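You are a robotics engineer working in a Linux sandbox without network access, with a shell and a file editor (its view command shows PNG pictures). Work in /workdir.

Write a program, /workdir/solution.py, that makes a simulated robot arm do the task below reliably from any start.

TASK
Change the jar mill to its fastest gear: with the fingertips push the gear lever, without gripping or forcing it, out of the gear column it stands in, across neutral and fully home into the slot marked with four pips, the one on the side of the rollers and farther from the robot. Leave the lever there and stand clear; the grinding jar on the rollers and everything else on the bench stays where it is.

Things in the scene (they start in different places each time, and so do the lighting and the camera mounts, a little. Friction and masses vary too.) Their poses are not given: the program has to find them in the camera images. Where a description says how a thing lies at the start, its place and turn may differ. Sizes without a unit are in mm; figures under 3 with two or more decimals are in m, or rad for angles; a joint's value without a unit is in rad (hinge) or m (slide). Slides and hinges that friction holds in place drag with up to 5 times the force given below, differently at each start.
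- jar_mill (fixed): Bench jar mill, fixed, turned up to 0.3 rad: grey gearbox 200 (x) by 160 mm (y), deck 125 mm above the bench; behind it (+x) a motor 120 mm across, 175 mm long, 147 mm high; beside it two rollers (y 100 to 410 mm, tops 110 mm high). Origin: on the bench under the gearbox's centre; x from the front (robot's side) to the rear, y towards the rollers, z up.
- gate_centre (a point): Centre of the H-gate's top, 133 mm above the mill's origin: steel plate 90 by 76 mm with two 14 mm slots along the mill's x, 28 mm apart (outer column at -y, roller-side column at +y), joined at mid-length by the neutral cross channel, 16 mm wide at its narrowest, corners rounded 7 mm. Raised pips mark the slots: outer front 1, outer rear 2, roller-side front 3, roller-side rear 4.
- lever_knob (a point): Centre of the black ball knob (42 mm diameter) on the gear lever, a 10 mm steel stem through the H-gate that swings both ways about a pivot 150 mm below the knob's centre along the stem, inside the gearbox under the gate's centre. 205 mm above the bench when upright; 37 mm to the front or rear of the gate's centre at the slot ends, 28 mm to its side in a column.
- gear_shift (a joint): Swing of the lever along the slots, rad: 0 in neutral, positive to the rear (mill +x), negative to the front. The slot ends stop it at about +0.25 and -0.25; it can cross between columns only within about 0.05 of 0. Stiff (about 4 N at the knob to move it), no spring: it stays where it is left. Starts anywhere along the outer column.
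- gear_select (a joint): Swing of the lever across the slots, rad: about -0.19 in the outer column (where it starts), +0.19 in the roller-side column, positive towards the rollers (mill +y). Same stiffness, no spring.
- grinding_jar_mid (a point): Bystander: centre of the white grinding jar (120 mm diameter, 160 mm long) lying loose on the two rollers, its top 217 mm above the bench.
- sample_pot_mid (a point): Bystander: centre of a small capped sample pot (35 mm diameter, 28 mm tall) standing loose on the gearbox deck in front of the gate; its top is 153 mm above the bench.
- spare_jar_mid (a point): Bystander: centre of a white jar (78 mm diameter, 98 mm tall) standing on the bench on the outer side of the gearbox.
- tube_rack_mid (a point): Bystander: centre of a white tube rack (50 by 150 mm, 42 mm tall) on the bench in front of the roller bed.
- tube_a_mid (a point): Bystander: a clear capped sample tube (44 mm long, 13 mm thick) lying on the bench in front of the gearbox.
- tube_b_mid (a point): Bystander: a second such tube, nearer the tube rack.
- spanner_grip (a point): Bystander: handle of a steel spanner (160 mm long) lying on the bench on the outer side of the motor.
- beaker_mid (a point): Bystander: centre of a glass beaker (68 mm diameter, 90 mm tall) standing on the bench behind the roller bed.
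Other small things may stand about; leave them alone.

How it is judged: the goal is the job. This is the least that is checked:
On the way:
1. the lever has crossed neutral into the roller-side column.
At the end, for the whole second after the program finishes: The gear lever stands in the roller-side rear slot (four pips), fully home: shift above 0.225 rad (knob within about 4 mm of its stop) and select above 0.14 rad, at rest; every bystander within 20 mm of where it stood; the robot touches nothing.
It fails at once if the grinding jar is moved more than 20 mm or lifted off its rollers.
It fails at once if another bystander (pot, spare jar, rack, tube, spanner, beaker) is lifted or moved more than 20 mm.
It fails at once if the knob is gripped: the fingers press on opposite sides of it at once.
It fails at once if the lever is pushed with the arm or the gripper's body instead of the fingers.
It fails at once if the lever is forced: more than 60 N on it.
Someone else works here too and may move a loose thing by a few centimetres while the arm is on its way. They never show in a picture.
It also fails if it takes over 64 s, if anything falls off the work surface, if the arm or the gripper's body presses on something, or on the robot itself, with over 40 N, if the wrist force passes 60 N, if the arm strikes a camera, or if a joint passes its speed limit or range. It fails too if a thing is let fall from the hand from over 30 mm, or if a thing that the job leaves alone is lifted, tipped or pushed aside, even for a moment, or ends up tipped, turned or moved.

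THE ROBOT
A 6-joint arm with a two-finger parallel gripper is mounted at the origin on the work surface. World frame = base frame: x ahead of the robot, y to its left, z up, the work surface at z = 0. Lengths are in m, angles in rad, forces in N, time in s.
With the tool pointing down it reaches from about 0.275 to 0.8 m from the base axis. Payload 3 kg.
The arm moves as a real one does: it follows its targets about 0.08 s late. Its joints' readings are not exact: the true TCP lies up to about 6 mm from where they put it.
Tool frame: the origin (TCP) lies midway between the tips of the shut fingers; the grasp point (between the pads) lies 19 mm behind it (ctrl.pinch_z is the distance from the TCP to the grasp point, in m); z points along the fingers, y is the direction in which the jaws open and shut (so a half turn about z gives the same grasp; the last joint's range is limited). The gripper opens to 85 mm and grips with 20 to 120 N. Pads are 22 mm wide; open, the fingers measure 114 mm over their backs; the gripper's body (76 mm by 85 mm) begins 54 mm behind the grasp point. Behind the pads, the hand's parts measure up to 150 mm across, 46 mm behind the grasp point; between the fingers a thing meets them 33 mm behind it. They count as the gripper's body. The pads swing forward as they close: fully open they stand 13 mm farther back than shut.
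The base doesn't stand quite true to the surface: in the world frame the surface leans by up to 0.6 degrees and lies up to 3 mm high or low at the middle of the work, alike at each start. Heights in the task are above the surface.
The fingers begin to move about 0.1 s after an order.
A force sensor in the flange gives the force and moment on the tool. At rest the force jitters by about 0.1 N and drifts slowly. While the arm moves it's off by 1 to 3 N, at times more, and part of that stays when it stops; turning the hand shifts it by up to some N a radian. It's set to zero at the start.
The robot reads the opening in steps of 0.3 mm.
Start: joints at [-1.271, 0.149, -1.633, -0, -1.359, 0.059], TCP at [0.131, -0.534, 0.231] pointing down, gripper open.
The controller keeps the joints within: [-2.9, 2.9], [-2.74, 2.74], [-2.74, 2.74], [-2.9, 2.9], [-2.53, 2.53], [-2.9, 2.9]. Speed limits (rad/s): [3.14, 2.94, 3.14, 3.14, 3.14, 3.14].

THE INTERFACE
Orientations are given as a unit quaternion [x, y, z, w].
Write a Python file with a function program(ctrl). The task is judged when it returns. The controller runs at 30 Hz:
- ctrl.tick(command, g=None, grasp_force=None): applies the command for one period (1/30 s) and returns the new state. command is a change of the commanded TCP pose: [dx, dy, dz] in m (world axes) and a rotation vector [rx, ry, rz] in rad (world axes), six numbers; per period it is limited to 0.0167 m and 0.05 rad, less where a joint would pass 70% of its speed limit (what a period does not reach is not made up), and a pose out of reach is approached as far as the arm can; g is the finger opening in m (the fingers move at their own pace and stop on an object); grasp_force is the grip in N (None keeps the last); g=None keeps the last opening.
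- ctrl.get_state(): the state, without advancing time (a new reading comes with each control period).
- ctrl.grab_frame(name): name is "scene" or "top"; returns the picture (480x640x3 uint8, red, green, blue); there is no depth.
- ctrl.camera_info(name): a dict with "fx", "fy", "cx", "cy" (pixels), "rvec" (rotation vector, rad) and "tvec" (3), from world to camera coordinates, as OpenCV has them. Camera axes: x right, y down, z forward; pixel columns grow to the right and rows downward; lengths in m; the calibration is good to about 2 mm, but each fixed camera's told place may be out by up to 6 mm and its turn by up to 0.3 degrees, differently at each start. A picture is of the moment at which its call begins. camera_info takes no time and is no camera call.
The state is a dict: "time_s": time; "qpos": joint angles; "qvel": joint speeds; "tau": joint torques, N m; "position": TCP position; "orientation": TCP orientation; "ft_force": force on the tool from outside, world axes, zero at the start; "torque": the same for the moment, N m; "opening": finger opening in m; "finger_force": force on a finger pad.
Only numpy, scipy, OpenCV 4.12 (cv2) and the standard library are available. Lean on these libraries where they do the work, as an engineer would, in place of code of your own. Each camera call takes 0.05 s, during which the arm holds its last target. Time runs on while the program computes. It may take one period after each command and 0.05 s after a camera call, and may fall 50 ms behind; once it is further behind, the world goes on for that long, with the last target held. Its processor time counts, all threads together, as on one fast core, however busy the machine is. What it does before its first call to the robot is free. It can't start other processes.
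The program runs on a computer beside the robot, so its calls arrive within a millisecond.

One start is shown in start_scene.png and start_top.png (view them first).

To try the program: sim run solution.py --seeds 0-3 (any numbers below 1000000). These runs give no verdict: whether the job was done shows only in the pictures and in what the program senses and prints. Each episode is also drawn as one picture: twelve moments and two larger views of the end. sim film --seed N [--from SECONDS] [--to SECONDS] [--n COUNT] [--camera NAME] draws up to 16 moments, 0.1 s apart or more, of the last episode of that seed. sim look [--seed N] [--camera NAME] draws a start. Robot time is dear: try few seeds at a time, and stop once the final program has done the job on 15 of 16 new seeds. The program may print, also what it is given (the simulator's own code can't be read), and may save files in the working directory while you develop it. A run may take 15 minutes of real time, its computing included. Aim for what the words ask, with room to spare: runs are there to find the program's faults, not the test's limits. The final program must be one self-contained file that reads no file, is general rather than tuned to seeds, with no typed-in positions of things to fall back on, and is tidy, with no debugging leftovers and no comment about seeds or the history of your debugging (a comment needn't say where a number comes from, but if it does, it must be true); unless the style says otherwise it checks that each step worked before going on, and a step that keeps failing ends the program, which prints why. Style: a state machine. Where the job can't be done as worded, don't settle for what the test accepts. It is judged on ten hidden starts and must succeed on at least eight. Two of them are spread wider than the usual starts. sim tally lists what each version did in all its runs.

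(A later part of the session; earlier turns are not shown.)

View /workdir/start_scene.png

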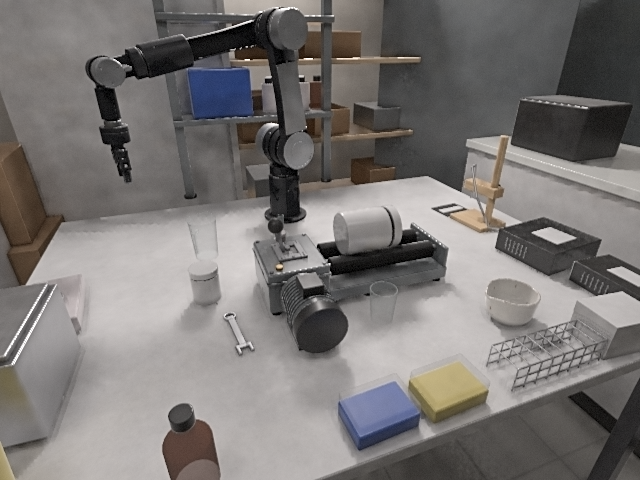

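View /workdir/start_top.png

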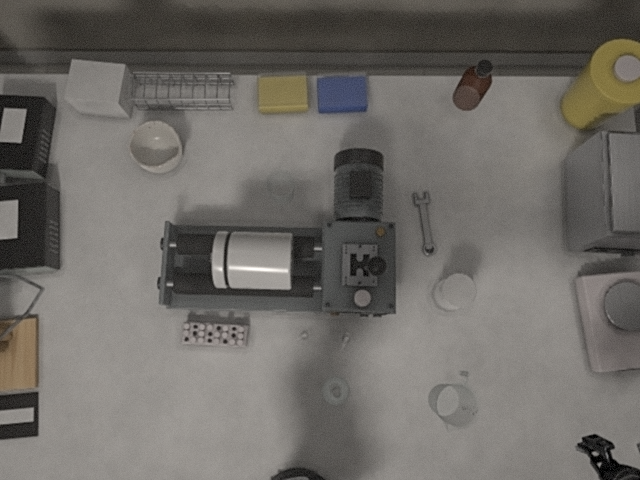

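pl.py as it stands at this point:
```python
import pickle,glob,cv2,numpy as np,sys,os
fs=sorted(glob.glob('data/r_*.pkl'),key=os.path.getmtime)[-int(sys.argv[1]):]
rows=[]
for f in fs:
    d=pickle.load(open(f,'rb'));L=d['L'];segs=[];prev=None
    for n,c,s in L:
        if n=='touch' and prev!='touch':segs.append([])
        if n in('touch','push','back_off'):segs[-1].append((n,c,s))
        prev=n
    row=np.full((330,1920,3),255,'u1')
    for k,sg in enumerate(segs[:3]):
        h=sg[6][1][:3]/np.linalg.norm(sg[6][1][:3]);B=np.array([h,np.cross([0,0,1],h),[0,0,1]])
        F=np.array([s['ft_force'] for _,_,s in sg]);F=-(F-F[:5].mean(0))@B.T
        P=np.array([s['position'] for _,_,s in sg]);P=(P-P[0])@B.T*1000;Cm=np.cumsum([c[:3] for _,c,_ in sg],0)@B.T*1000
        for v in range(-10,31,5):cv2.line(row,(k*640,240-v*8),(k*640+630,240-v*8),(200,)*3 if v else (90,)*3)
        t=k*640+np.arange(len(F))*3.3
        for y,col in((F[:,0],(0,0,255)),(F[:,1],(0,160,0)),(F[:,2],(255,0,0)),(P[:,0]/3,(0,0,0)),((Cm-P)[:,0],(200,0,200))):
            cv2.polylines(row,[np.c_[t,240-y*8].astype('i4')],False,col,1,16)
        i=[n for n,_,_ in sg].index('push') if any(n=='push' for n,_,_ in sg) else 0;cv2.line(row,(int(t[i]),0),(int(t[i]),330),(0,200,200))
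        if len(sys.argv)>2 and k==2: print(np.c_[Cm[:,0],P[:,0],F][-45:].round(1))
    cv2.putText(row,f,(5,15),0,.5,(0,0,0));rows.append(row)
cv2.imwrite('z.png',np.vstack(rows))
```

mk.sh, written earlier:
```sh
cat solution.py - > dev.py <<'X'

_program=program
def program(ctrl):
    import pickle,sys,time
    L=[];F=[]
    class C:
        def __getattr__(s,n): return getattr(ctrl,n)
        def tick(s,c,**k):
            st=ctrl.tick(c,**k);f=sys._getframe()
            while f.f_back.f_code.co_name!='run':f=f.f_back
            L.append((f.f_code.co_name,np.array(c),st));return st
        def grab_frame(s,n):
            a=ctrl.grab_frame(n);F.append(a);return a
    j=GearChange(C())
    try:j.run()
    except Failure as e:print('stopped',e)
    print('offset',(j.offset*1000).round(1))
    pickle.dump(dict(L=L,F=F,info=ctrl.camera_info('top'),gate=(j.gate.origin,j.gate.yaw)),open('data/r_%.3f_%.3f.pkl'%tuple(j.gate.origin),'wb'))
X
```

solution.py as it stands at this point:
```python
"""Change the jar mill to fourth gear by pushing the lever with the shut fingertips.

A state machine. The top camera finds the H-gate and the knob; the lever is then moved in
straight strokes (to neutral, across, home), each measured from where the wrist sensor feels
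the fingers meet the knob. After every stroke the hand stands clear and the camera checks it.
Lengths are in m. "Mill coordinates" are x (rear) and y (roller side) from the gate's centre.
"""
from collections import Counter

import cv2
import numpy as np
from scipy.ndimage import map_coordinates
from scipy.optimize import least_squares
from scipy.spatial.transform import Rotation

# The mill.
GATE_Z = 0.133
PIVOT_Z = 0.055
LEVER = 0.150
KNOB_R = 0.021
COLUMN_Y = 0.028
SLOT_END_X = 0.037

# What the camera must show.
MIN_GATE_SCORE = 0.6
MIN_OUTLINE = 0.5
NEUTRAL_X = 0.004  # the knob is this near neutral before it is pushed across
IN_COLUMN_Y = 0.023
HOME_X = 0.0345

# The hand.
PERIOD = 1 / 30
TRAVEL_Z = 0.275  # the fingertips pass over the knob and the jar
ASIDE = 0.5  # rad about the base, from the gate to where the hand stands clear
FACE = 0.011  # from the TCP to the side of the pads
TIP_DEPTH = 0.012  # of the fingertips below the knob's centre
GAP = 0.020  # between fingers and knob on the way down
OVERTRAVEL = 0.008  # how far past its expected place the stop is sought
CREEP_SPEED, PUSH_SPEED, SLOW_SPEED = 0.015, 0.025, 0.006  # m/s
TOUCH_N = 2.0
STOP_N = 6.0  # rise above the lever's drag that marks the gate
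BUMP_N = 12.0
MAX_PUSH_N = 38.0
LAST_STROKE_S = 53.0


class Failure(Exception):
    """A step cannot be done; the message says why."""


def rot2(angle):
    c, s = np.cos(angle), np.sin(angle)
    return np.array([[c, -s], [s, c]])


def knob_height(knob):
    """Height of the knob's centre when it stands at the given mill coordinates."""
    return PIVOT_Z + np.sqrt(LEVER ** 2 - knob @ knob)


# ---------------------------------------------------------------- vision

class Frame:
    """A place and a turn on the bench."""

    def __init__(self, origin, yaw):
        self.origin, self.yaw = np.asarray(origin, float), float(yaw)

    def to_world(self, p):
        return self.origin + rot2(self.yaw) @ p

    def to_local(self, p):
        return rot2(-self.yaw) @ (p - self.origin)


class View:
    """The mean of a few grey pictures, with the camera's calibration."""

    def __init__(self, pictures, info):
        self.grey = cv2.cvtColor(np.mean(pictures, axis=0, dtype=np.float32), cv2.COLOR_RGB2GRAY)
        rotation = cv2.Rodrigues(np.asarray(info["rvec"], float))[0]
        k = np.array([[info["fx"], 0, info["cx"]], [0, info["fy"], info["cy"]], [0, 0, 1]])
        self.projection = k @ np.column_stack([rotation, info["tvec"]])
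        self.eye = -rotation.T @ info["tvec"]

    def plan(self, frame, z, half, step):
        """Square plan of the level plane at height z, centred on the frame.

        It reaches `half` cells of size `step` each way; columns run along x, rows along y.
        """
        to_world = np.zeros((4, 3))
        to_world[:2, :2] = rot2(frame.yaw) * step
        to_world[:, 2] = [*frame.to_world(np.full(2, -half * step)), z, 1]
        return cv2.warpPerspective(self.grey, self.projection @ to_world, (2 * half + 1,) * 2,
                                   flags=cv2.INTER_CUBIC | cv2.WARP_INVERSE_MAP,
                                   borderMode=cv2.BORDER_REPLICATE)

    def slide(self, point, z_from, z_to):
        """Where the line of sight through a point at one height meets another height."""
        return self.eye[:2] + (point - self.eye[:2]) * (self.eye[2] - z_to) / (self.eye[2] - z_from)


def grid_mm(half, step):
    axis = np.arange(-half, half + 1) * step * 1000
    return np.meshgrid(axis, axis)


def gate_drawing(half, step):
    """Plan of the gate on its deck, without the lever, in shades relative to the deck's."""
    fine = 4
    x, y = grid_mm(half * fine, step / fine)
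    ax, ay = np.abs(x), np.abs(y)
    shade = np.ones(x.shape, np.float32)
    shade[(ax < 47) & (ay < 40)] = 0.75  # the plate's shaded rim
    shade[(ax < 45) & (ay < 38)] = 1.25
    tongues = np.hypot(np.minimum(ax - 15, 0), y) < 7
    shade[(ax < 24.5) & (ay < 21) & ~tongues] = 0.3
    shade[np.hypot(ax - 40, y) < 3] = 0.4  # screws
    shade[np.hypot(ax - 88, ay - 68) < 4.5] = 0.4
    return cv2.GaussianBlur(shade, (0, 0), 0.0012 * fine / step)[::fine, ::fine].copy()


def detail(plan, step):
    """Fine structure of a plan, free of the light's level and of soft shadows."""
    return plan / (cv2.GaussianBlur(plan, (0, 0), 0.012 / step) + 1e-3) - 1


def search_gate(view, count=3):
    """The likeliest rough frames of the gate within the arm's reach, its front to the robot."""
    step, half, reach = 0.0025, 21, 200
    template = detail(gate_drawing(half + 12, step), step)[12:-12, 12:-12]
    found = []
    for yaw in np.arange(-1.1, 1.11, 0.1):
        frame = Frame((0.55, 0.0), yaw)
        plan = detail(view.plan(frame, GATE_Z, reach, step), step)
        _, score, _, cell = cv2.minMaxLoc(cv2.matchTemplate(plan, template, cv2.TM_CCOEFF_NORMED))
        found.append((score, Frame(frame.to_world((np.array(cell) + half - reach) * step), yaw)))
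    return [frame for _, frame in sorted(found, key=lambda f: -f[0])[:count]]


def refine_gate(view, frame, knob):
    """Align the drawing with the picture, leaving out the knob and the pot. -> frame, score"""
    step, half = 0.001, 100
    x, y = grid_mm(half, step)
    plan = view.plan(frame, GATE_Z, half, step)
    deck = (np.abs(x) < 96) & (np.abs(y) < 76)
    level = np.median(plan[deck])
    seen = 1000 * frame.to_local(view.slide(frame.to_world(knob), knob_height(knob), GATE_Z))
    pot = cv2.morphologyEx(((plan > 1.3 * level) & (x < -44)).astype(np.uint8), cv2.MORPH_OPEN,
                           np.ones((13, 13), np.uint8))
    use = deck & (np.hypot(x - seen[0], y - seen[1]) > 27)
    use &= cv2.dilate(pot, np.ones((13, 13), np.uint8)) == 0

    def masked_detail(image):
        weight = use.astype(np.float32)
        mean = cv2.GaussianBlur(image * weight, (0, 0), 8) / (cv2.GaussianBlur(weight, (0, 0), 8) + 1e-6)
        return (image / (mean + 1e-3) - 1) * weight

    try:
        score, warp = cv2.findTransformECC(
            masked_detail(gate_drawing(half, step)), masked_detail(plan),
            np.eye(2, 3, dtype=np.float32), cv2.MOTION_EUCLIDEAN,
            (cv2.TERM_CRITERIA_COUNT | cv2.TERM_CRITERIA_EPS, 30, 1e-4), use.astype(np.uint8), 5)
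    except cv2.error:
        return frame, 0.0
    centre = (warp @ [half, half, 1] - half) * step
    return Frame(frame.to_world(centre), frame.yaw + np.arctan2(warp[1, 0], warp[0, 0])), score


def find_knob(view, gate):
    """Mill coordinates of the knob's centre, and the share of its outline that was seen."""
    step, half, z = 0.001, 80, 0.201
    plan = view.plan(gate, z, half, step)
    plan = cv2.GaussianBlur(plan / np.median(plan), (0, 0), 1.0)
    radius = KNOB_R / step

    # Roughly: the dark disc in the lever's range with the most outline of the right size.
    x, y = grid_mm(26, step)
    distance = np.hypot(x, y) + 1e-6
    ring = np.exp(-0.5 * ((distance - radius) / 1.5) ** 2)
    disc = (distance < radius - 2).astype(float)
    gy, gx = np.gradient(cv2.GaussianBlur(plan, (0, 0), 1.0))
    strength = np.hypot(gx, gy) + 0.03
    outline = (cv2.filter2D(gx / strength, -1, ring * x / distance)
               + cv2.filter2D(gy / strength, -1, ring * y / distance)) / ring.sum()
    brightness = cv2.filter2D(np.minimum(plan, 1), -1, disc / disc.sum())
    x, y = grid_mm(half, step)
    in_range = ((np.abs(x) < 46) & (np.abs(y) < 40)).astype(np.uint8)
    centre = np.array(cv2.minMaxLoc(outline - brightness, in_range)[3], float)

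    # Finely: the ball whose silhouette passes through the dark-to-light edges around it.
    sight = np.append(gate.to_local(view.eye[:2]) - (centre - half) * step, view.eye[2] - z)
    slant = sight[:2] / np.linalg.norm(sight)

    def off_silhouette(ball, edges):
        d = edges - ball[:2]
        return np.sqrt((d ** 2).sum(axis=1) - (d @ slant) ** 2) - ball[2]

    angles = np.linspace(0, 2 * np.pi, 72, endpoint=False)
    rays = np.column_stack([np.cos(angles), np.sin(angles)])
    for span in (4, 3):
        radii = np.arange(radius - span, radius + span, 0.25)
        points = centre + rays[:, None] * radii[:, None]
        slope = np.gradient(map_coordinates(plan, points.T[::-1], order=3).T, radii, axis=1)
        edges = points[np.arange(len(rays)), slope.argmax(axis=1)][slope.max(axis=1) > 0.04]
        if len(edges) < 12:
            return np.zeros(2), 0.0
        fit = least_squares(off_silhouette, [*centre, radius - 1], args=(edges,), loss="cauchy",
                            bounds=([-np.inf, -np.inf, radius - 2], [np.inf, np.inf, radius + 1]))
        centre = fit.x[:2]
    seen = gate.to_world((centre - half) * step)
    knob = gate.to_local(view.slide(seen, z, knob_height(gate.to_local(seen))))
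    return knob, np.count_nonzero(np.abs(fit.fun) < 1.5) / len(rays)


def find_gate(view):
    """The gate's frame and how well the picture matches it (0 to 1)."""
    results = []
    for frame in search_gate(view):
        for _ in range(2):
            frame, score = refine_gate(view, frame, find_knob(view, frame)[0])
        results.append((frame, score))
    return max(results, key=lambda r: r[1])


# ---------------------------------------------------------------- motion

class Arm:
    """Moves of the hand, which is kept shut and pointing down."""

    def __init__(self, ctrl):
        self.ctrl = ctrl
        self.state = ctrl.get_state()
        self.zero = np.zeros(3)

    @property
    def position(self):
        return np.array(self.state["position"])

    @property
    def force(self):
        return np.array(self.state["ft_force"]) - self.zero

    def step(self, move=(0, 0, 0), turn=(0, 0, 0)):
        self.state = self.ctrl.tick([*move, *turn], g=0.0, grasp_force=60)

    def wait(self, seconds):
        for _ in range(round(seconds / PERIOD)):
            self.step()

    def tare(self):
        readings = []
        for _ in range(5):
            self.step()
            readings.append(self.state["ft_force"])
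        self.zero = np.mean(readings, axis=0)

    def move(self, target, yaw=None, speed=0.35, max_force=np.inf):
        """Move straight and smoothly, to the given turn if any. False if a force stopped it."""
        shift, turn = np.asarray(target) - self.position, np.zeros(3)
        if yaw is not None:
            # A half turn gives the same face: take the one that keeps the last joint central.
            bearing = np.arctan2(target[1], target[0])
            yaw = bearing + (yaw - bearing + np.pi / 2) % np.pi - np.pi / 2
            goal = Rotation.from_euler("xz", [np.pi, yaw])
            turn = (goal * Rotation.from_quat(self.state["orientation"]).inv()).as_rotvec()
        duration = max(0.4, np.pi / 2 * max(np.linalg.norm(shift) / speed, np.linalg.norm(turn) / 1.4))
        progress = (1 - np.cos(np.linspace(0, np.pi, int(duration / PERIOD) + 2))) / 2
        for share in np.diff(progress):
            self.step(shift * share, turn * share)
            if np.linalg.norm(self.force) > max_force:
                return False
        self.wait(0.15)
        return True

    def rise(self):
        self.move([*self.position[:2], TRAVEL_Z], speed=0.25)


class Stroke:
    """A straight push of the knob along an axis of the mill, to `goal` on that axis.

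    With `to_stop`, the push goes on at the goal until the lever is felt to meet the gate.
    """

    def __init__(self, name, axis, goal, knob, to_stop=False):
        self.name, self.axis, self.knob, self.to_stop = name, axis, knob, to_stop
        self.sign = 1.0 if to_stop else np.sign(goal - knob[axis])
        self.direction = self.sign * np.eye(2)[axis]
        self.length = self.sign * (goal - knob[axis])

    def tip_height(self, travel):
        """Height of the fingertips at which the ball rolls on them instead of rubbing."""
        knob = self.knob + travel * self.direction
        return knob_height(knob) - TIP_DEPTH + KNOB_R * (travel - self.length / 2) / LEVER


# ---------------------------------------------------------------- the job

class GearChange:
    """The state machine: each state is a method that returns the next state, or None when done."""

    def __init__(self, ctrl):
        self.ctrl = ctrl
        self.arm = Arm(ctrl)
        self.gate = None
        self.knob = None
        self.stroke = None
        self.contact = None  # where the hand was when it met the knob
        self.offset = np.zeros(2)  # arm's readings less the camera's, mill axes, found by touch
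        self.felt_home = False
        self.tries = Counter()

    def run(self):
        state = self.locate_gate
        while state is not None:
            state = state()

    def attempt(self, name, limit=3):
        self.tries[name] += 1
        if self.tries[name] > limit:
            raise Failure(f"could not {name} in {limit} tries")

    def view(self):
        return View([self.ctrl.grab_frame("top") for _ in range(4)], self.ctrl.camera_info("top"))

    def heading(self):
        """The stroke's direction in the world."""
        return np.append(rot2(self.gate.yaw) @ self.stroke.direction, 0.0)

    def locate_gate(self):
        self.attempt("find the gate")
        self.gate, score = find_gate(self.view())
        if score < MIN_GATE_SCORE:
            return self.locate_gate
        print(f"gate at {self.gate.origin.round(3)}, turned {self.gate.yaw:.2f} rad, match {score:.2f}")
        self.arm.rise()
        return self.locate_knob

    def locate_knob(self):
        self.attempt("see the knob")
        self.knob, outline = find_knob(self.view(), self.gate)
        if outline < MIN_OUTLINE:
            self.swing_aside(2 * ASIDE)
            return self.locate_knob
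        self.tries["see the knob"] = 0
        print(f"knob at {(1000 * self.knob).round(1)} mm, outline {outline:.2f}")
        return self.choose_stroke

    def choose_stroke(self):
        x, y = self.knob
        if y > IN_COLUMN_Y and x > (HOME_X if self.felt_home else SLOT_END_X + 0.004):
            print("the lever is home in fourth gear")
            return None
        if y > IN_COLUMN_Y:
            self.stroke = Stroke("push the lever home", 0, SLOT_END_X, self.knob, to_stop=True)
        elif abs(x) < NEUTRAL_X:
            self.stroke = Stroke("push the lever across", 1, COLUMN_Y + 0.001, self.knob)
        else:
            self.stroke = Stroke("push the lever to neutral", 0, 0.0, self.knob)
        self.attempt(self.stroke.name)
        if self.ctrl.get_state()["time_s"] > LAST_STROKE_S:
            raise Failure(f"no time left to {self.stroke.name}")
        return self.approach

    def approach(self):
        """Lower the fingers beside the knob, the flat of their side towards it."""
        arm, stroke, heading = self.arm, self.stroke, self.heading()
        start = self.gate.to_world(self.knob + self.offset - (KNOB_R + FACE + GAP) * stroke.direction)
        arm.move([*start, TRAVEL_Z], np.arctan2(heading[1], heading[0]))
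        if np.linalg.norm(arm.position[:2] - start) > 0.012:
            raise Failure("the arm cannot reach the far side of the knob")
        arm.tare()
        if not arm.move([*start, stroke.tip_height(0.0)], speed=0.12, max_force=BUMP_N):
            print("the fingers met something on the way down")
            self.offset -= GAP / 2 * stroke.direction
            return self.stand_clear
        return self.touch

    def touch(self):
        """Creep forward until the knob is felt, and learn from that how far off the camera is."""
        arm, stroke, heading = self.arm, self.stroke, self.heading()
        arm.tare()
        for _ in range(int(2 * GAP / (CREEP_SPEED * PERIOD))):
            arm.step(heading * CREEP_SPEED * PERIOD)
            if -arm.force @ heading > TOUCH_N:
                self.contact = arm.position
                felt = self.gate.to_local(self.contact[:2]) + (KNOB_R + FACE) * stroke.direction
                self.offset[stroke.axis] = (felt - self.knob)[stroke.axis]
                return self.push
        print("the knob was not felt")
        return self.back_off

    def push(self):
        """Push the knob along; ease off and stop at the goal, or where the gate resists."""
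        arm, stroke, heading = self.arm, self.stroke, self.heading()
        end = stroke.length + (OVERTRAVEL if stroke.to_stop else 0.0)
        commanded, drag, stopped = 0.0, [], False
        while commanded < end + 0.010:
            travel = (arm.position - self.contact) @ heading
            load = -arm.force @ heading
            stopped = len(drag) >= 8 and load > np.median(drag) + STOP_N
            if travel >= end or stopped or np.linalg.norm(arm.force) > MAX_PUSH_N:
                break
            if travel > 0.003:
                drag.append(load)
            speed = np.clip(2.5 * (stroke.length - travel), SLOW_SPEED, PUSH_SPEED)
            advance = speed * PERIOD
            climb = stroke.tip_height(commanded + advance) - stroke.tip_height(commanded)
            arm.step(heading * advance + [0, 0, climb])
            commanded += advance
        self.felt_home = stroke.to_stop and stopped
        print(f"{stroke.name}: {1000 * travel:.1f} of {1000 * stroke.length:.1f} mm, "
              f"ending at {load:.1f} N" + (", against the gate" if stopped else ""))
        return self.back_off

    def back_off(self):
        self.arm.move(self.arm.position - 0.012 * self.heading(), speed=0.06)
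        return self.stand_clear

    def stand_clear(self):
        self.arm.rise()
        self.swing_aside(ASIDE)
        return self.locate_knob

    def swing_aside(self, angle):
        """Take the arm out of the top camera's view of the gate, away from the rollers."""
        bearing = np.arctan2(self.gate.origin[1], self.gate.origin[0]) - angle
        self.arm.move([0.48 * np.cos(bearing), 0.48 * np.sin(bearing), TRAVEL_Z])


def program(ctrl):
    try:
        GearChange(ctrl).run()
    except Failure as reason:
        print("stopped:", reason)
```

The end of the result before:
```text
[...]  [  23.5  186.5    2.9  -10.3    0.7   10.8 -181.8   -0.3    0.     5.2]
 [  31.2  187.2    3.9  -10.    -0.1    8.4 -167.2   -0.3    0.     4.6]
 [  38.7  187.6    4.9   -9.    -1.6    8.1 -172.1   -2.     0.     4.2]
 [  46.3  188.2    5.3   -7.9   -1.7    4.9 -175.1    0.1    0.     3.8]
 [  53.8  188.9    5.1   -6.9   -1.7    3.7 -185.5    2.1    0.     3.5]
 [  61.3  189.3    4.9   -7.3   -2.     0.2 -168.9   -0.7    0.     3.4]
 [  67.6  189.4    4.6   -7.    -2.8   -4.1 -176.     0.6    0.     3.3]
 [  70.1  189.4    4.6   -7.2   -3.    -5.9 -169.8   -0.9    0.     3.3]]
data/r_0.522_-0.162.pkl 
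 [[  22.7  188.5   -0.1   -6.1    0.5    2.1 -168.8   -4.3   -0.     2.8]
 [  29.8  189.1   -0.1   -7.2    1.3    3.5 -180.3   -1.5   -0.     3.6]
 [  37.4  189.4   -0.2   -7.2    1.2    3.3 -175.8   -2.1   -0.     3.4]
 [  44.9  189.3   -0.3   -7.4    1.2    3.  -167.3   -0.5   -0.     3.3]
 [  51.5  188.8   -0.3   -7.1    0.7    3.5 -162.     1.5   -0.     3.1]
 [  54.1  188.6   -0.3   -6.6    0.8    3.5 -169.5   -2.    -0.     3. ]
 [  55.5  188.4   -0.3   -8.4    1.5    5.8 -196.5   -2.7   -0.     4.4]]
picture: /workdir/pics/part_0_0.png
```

```bash
cd /workdir; sh mk.sh; python3 - <<'E'
s=open('dev.py').read()
s=s.replace("STOP_N = 6.0","STOP_N = 15.0").replace("1, COLUMN_Y + 0.001, self.knob)","1, COLUMN_Y + 0.001, self.knob, True)")
s=s.replace('''        self.felt_home = stroke.to_stop and stopped
''','''        self.felt_home = stroke.to_stop and stopped
        im=np.mean([ctrl_.grab_frame('scene') for _ in range(3)],0);i=ctrl_.camera_info('scene');v=View([im],i);p=v.projection@[*arm.position,1];u,w=(p[:2]/p[2]).astype(int)
        PICS.append(cv2.resize((255*(im[w-40:w+40,u-30:u+30,::-1]/255)**.55).astype('u1'),None,fx=10,fy=10,interpolation=cv2.INTER_CUBIC));cv2.imwrite('c.png',np.hstack(PICS))
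''').replace("    L=[];F=[]","    global ctrl_,PICS;ctrl_=ctrl;PICS=[];L=[];F=[]")
open('exp.py','w').write(s)
E
sim run exp.py --seeds 1; python3 pl.py 1
```

View /workdir/c.png

View /workdir/z.png

```text
seed 1: ran (34.35 s, 0.53 s of it while the program computed)
  peaks (forces smoothed over 0.04 s; joint_speed as a share of its limit): {'wrist_N': 28.4, 'joint_speed': 0.53}
  printed:
    gate at [ 0.624 -0.037], turned 0.11 rad, match 0.89
    knob at [-12.9 -29.3] mm, outline 0.86
    push the lever to neutral: 13.0 of 12.9 mm, ending at 7.6 N
    knob at [ -2.  -29.1] mm, outline 0.86
    push the lever across: 59.1 of 58.1 mm, ending at 22.9 N, against the gate
    knob at [-1.7 27.7] mm, outline 0.97
    push the lever home: 39.5 of 38.7 mm, ending at 22.9 N, against the gate
    knob at [35.4 27. ] mm, outline 1.00
    the lever is home in fourth gear
    offset [ 3.4 -9.6]
seed 1 drawn, picture: /workdir/pics/film_10_1.png
1 run
```

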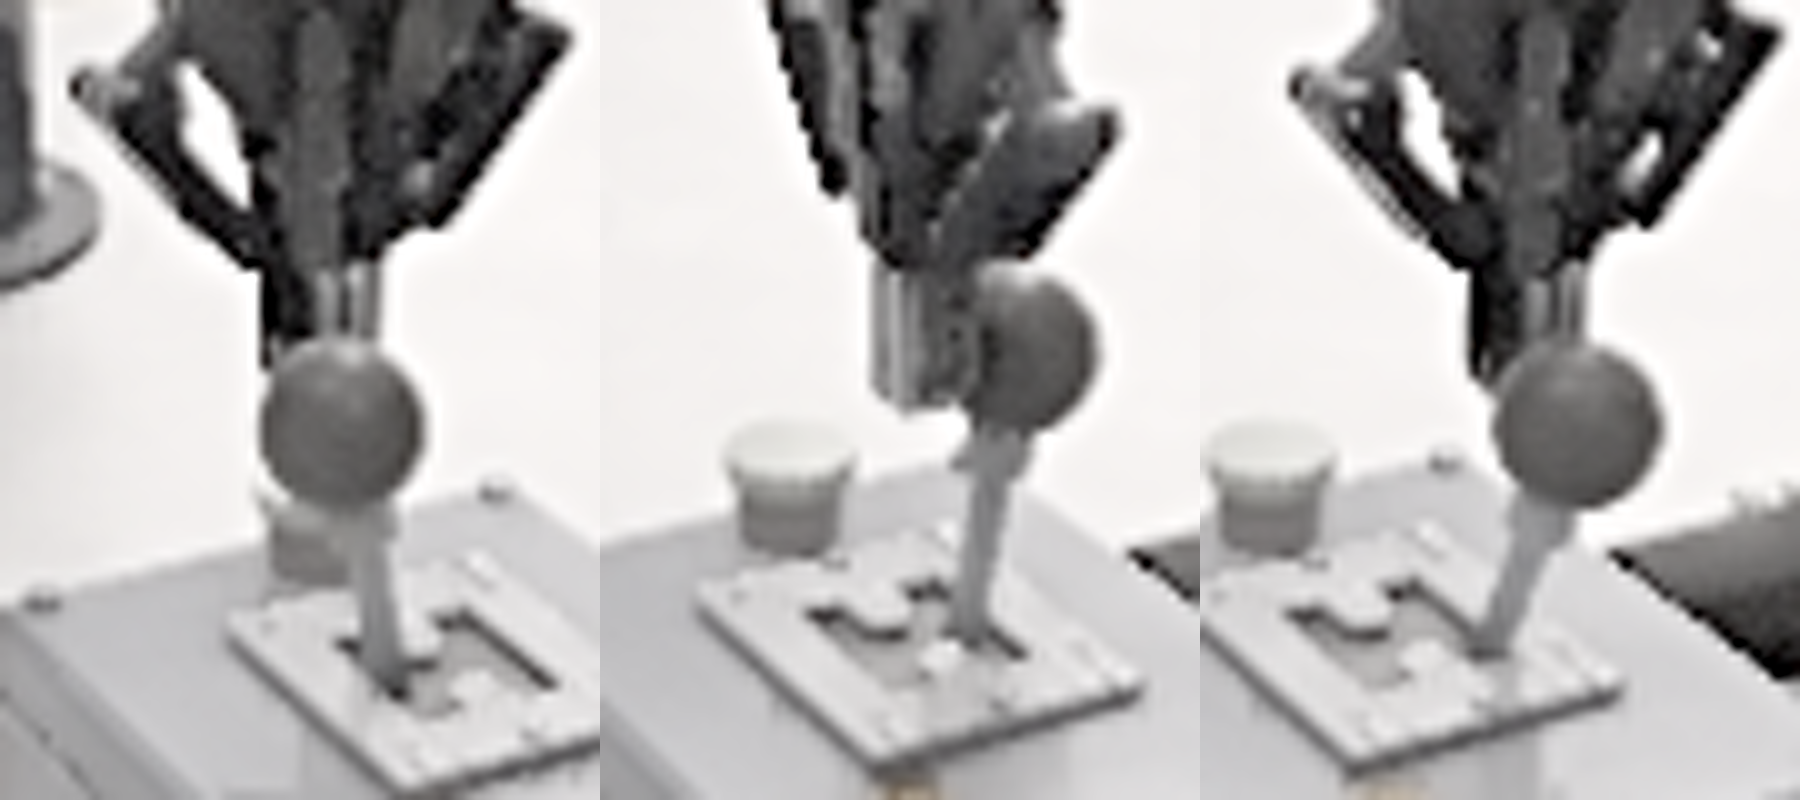

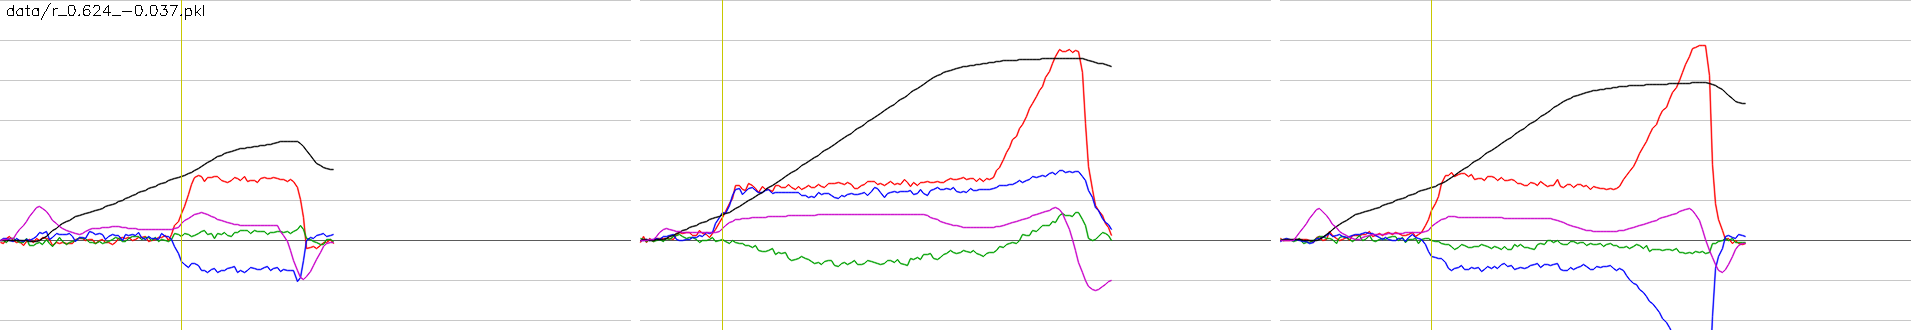

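```bash
cd /workdir; python3 - <<'E'
s=open('solution.py').read()
a=s.index('    def push(self)');b=s.index('    def back_off')
s=s[:a]+'''    def push(self):
        """Push the knob along; ease off and stop at the goal, or where the gate resists."""
        arm, stroke, heading = self.arm, self.stroke, self.heading()
        side = np.cross([0, 0, 1], heading)
        drag = self.drag[stroke.axis]
        end = stroke.length + (OVERTRAVEL if stroke.to_stop else 0.0)
        commanded = 0.0
        while True:
            moved = arm.position - self.contact
            travel, load = moved @ heading - LOST_MOTION, -arm.force @ heading
            limit = min(np.median(drag) + STOP_N, MAX_LOAD_N) if len(drag) >= 8 else MAX_LOAD_N
            stopped = load > limit or np.linalg.norm(arm.force) > MAX_FORCE_N
            if stopped or travel >= end or commanded > end + 0.020:
                break
            if 0.001 < travel < stroke.length - 0.004:
                drag.append(load)
            speed = np.clip(2.5 * (stroke.length - 0.002 - travel), SLOW_SPEED, PUSH_SPEED)
            # Follow the ball's arc, giving a little where it rubs up or down the pads.
            slope = (stroke.tip_height(travel + 0.001) - stroke.tip_height(travel)) / 0.001
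            height = stroke.tip_height(travel) + np.clip(GIVE * arm.force[2], -0.003, 0.003)
            error = [0, 0, height - arm.position[2]] - side * (moved @ side)
            arm.step((speed * (heading + [0, 0, slope]) + PATH_GAIN * error) * PERIOD)
            commanded += speed * PERIOD
        self.felt_home = stroke.name == HOME and stopped
        print(f"{stroke.name}: {1000 * travel:.1f} of {1000 * stroke.length:.1f} mm, "
              f"ending at {load:.1f} N" + (", against the gate" if stopped else ""))
        return self.back_off

'''+s[b:]
s=s.replace("self.arm.position - 0.012 * self.heading(), speed=0.06","self.arm.position - 0.018 * self.heading(), speed=0.07")
s=s.replace("        self.felt_home = False\n","        self.drag = ([], [])  # forces felt while the lever slid, along and across the slots\n        self.felt_home = False\n")
s=s.replace("x > (HOME_X if self.felt_home else SLOT_END_X + 0.004):","x > HOME_X and self.felt_home:")
s=s.replace('Stroke("push the lever home",','Stroke(HOME,').replace('Stroke("push the lever across", 1, COLUMN_Y + 0.001, self.knob)','Stroke(ACROSS, 1, COLUMN_Y, self.knob, to_stop=True)').replace('Stroke("push the lever to neutral",','Stroke(TO_NEUTRAL,')
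s=s.replace('''STOP_N = 6.0  # rise above the lever's drag that marks the gate
BUMP_N = 12.0
MAX_PUSH_N = 38.0
LAST_STROKE_S = 53.0
''','''STOP_N = 8.0  # rise above the lever's drag that marks the gate
BUMP_N = 12.0  # ends a descent
MAX_LOAD_N = 34.0  # along a stroke
MAX_FORCE_N = 42.0  # in any direction
LOST_MOTION = 0.0023  # the hand's travel that does not reach the knob
PATH_GAIN = 3.0  # 1/s
GIVE = 0.0006  # m/N
LAST_STROKE_S = 51.0  # a stroke begun later might overrun the time allowed

TO_NEUTRAL = "push the lever to neutral"
ACROSS = "push the lever across"
HOME = "push the lever home"
''').replace("HOME_X = 0.0345","HOME_X = 0.033")
open('solution.py','w').write(s)
E
sh mk.sh; python3 - <<'E'
s=open('dev.py').read()
s=s.replace("        x, y = self.knob\n",'''        x, y = self.knob
        self.tries['e']+=1
        if self.tries['e']<3:
            g=[-1,1][self.tries['e']-1];self.stroke=Stroke('end',0,g*.037,self.knob);self.stroke.to_stop=True;return self.approach
''')
open('exp.py','w').write(s)
E
sim run exp.py --seeds 1; sim run dev.py --seeds 2-5;  python3 pl.py 4
```

View /workdir/z.png

```text
seed 1: ran (55.84 s, 0.54 s of it while the program computed)
  peaks (forces smoothed over 0.04 s; joint_speed as a share of its limit): {'wrist_N': 16.12, 'joint_speed': 0.53}
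  printed:
    gate at [ 0.624 -0.037], turned 0.11 rad, match 0.89
    knob at [-12.9 -29.3] mm, outline 0.86
    end: 21.5 of 24.1 mm, ending at 15.7 N, against the gate
    knob at [-34.6 -28.3] mm, outline 0.89
    end: 69.5 of 71.6 mm, ending at 15.9 N, against the gate
    knob at [ 34.5 -28.2] mm, outline 1.00
    push the lever to neutral: 34.6 of 34.5 mm, ending at 7.7 N
    knob at [ -0.1 -29.2] mm, outline 0.92
    push the lever across: 55.9 of 57.2 mm, ending at 15.0 N, against the gate
    knob at [ 0.3 27.2] mm, outline 0.97
    push the lever home: 34.6 of 36.7 mm, ending at 15.8 N, against the gate
    knob at [34.9 26.4] mm, outline 1.00
    the lever is home in fourth gear
    offset [ 3.6 -9.1]
seed 1 drawn, picture: /workdir/pics/film_11_1.png
1 run
seed 2: ran (34.37 s, 0.47 s of it while the program computed)
  peaks (forces smoothed over 0.04 s; joint_speed as a share of its limit): {'wrist_N': 16.05, 'joint_speed': 0.53}
  printed:
    gate at [ 0.588 -0.114], turned -0.12 rad, match 0.91
    knob at [  7.1 -28.3] mm, outline 0.92
    push the lever to neutral: 7.2 of 7.1 mm, ending at 7.5 N
    knob at [ -0.4 -28.3] mm, outline 0.81
    push the lever across: 55.9 of 56.3 mm, ending at 16.1 N, against the gate
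    knob at [-0.3 27.4] mm, outline 0.93
    push the lever home: 34.6 of 37.3 mm, ending at 14.9 N, against the gate
    knob at [34.4 26.8] mm, outline 1.00
    the lever is home in fourth gear
    offset [-6.4 -2.2]
seed 3: ran (34.64 s, 0.54 s of it while the program computed)
  peaks (forces smoothed over 0.04 s; joint_speed as a share of its limit): {'wrist_N': 15.3, 'joint_speed': 0.54}
  printed:
    gate at [ 0.603 -0.162], turned 0.39 rad, match 0.91
    knob at [-29.  -28.4] mm, outline 0.94
    push the lever to neutral: 29.1 of 29.0 mm, ending at 7.0 N
    knob at [  0.4 -28.9] mm, outline 0.99
    push the lever across: 56.7 of 56.9 mm, ending at 15.5 N, against the gate
    knob at [ 0.7 28.1] mm, outline 0.86
    push the lever home: 33.9 of 36.3 mm, ending at 15.4 N, against the gate
    knob at [34.2 27. ] mm, outline 1.00
    the lever is home in fourth gear
    offset [-0.7  3.8]
seed 4: ran (33.44 s, 0.57 s of it while the program computed)
  peaks (forces smoothed over 0.04 s; joint_speed as a share of its limit): {'wrist_N': 15.8, 'joint_speed': 0.6}
  printed:
    gate at [ 0.527 -0.203], turned -0.61 rad, match 0.92
    knob at [  8.1 -28.7] mm, outline 0.89
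    push the lever to neutral: 8.2 of 8.1 mm, ending at 6.9 N
    knob at [ -0.2 -28.6] mm, outline 0.90
    push the lever across: 56.7 of 56.6 mm, ending at 15.8 N, against the gate
    knob at [-0.1 27.6] mm, outline 0.86
    push the lever home: 35.5 of 37.1 mm, ending at 15.8 N, against the gate
    knob at [35.  26.9] mm, outline 1.00
    the lever is home in fourth gear
    offset [4.9 2. ]
seed 5: ran (35.15 s, 0.55 s of it while the program computed)
  peaks (forces smoothed over 0.04 s; joint_speed as a share of its limit): {'wrist_N': 15.99, 'joint_speed': 0.59}
  printed:
    gate at [ 0.628 -0.143], turned -0.37 rad, match 0.89
    knob at [-30.8 -28.6] mm, outline 0.92
    push the lever to neutral: 30.9 of 30.8 mm, ending at 7.4 N
    knob at [ -0.1 -29.1] mm, outline 0.96
    push the lever across: 56.7 of 57.1 mm, ending at 15.3 N, against the gate
    knob at [ 0.  27.4] mm, outline 0.89
    push the lever home: 35.4 of 37.0 mm, ending at 16.0 N, against the gate
    knob at [35.2 26.6] mm, outline 0.99
    the lever is home in fourth gear
    offset [ 2.1 -0.2]
seed 2 drawn, picture: /workdir/pics/film_15_2.png
seed 3 drawn, picture: /workdir/pics/film_15_3.png
seed 4 drawn, picture: /workdir/pics/film_15_4.png
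seed 5 drawn, picture: /workdir/pics/film_15_5.png
4 run
```

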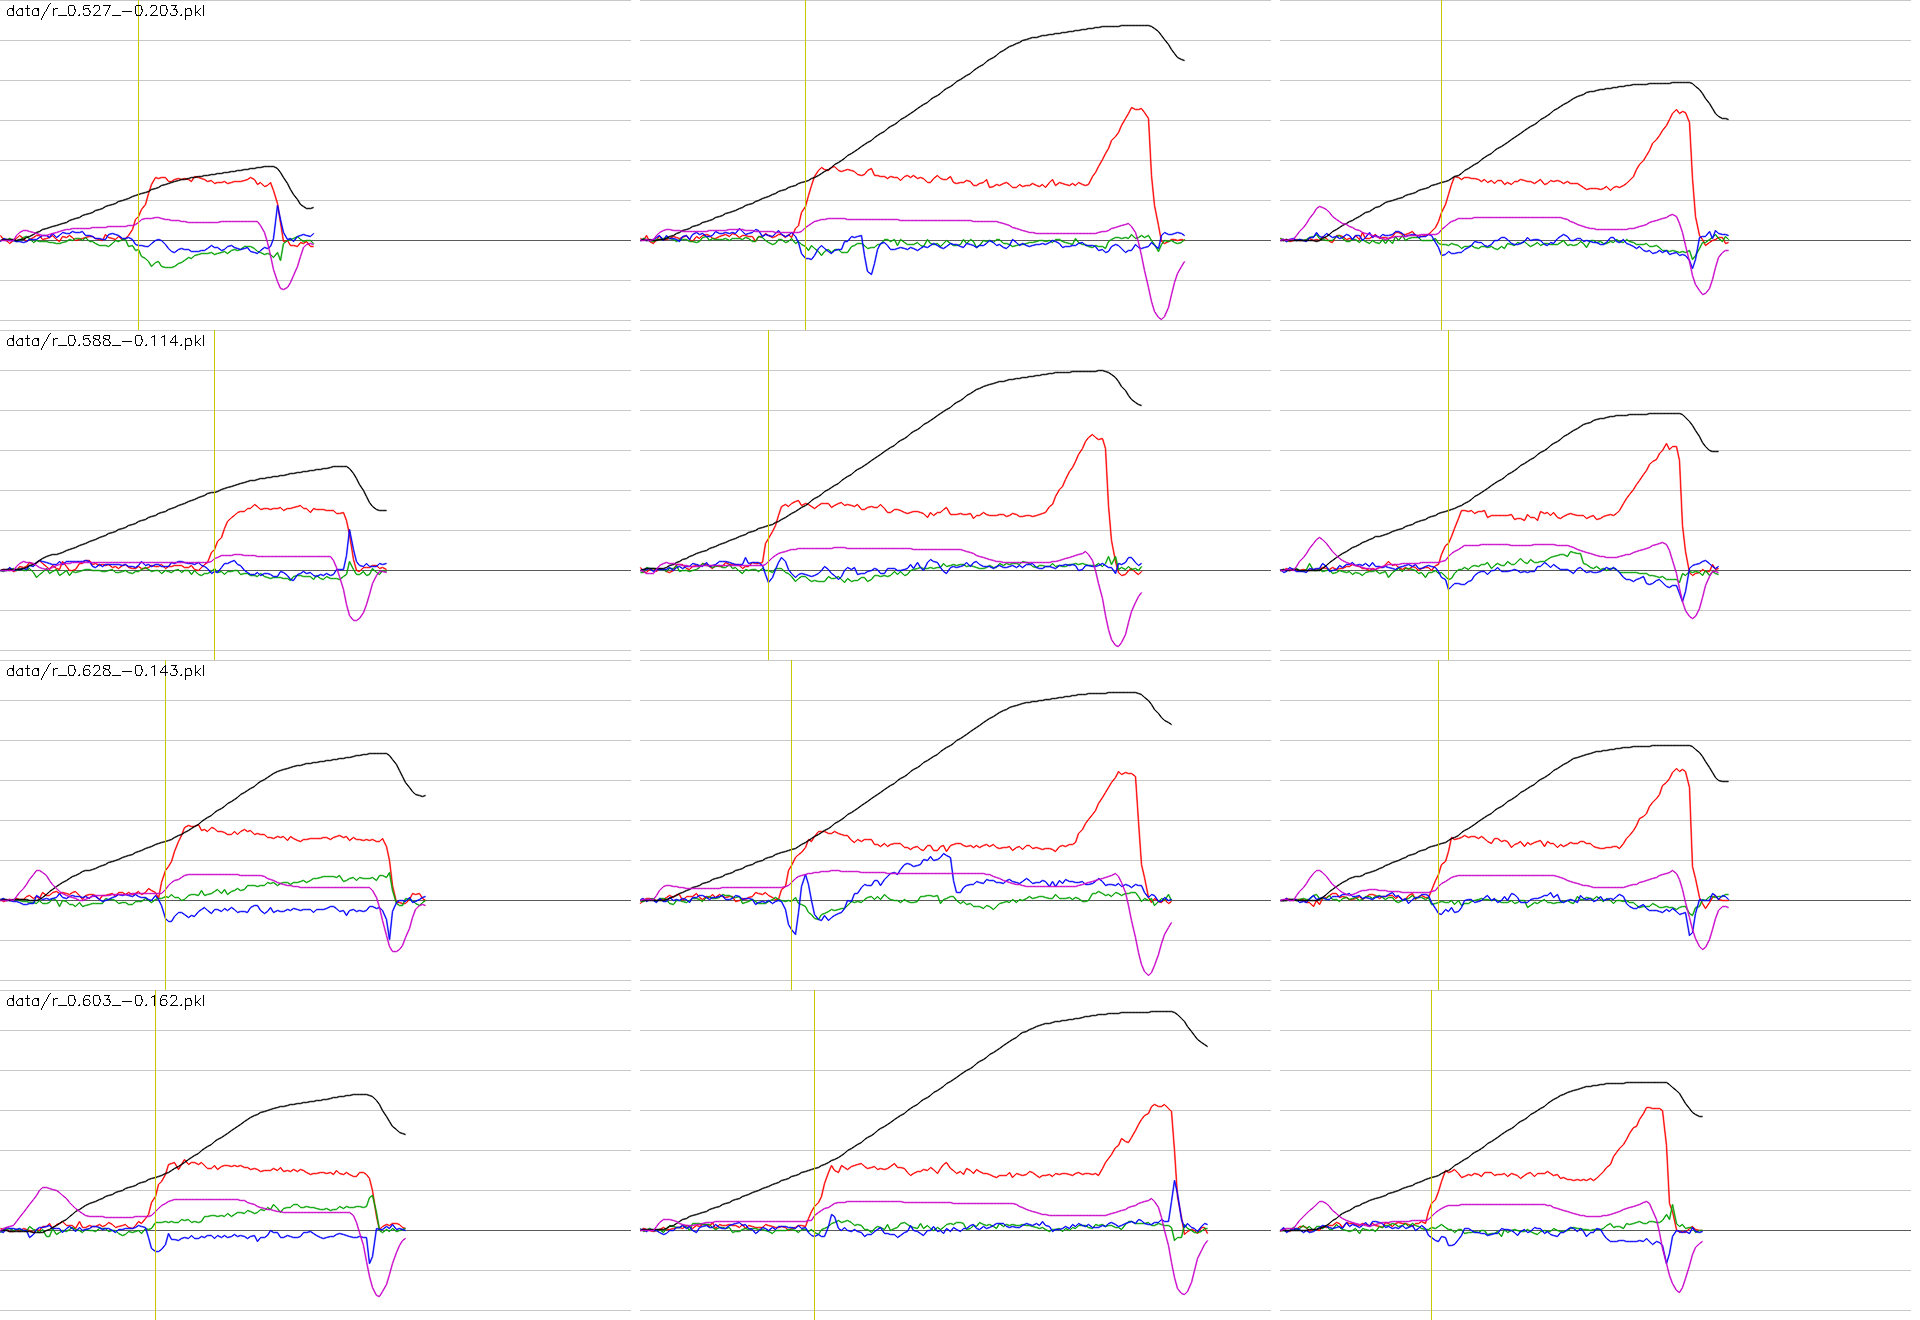

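```bash
cd /workdir; python3 - <<'E'
s=open('dev.py').read()
s=s.replace('''        self.felt_home = stroke.name == HOME and stopped
''','''        self.felt_home = stroke.name == HOME and stopped
        if stroke.name!=TO_NEUTRAL:
            import pickle
            R=[]
            def snap(n):
                im=np.mean([ctrl_.grab_frame('scene') for _ in range(3)],0).astype('f4');arm.step()
                R.append((n,im,-arm.force@heading,(arm.position-self.contact)@heading))
            def to(f,v):
                sg=np.sign(f+arm.force@heading)
                for _ in range(120):
                    if sg*(f+arm.force@heading)<0:break
                    arm.step(sg*v*PERIOD*heading)
            def off():
                to(1.5,.012);arm.move(arm.position-.004*heading)
            snap('load');off();snap('free');to(15,.008);snap('load');arm.wait(2);snap('held');off();snap('free')
            to(25,.008);snap('load25');off();snap('free');arm.wait(.7);snap('free later')
            pickle.dump((R,ctrl_.camera_info('scene'),self.gate.origin,self.gate.yaw),open('data/e%d.pkl'%stroke.axis,'wb'))
''').replace("    L=[];F=[]","    global ctrl_;ctrl_=ctrl;L=[];F=[]")
open('exp.py','w').write(s)
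E
sim run exp.py --seeds 3
cat > ae.py <<'E'
import pickle,numpy as np,cv2
from solution import *
rows=[]
for ax,k in((1,np.array([0,.028])),(0,np.array([.035,.027]))):
    R,info,o,yaw=pickle.load(open('data/e%d.pkl'%ax,'rb'));g=Frame(o,yaw);row=[];c0=None
    for n,im,f,t in R:
        v=View([im],info);pr=lambda k:(lambda p:p[:2]/p[2])(v.projection@[*g.to_world(k),knob_height(k),1])
        c=pr(k);J=(pr(k+np.eye(2)[ax]*.001)-c)
        if c0 is None:
            ref=v.grey;u,w=c.round().astype(int)
        row.append(cv2.resize(im[w-15:w+15,u-15:u+15,::-1].astype('u1'),None,fx=8,fy=8,interpolation=cv2.INTER_CUBIC))
        T=ref[w-15:w+15,u-15:u+15];I=v.grey[w-15:w+15,u-15:u+15];y,x=np.mgrid[-15:15,-15:15]
        m=((np.hypot(x,y)<12)&(x*J[0]+y*J[1]>0.0)).astype('u1')
        _,W=cv2.findTransformECC(T,I,np.eye(2,3,dtype='f4'),cv2.MOTION_TRANSLATION,(3,50,1e-5),m,1);c0=1
        print(ax,n,'F %.1f hand %.1f knob %.2f'%(f,t*1000,W[:,2]@J/(J@J)),W[:,2].round(2),J.round(2))
    rows.append(np.hstack(row))
cv2.imwrite('z.png',np.vstack(rows))
E
python3 ae.py
```

View /workdir/z.png

```text
seed 3: ran (59.3 s, 0.57 s of it while the program computed)
  peaks (forces smoothed over 0.04 s; joint_speed as a share of its limit): {'wrist_N': 29.04, 'joint_speed': 0.54}
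  printed:
    gate at [ 0.603 -0.162], turned 0.39 rad, match 0.91
    knob at [-29.  -28.4] mm, outline 0.94
    push the lever to neutral: 29.1 of 29.0 mm, ending at 7.0 N
    knob at [  0.4 -28.9] mm, outline 0.99
    push the lever across: 56.7 of 56.9 mm, ending at 15.5 N, against the gate
    knob at [ 0.8 28.7] mm, outline 0.92
    push the lever home: 33.8 of 36.2 mm, ending at 16.1 N, against the gate
    knob at [34.8 27.4] mm, outline 1.00
    the lever is home in fourth gear
    offset [-0.7  3.8]
seed 3 drawn, picture: /workdir/pics/film_16_3.png
1 run
1 load F 15.9 hand 59.1 knob -0.00 [-0.  0.] [ 0.32 -0.05]
1 free F -0.4 hand 47.0 knob -0.56 [-0.21 -0.19] [ 0.32 -0.05]
1 load F 16.9 hand 59.1 knob 0.29 [0.11 0.1 ] [ 0.32 -0.05]
1 held F 16.8 hand 59.1 knob 0.30 [0.11 0.09] [ 0.32 -0.05]
1 free F -0.4 hand 46.5 knob -0.48 [-0.19 -0.2 ] [ 0.32 -0.05]
1 load25 F 26.6 hand 59.7 knob 0.73 [0.25 0.06] [ 0.32 -0.05]
1 free F -0.3 hand 47.3 knob 0.25 [ 0.05 -0.2 ] [ 0.32 -0.05]
1 free later F -0.7 hand 47.3 knob 0.27 [ 0.05 -0.2 ] [ 0.32 -0.05]
0 load F 17.1 hand 36.2 knob 0.00 [ 0. -0.] [0.28 0.23]
0 free F -0.4 hand 26.7 knob 0.12 [ 0.06 -0.01] [0.28 0.23]
0 load F 16.9 hand 36.2 knob 0.04 [ 0.04 -0.03] [0.28 0.23]
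0 held F 17.1 hand 36.2 knob 0.08 [ 0.05 -0.01] [0.28 0.23]
0 free F -0.2 hand 26.5 knob 0.10 [ 0.06 -0.01] [0.28 0.23]
0 load25 F 27.5 hand 36.8 knob 0.35 [0.14 0.04] [0.28 0.23]
0 free F -0.0 hand 27.3 knob 0.46 [0.16 0.06] [0.28 0.23]
0 free later F 0.2 hand 26.8 knob 0.50 [0.17 0.08] [0.28 0.23]
```

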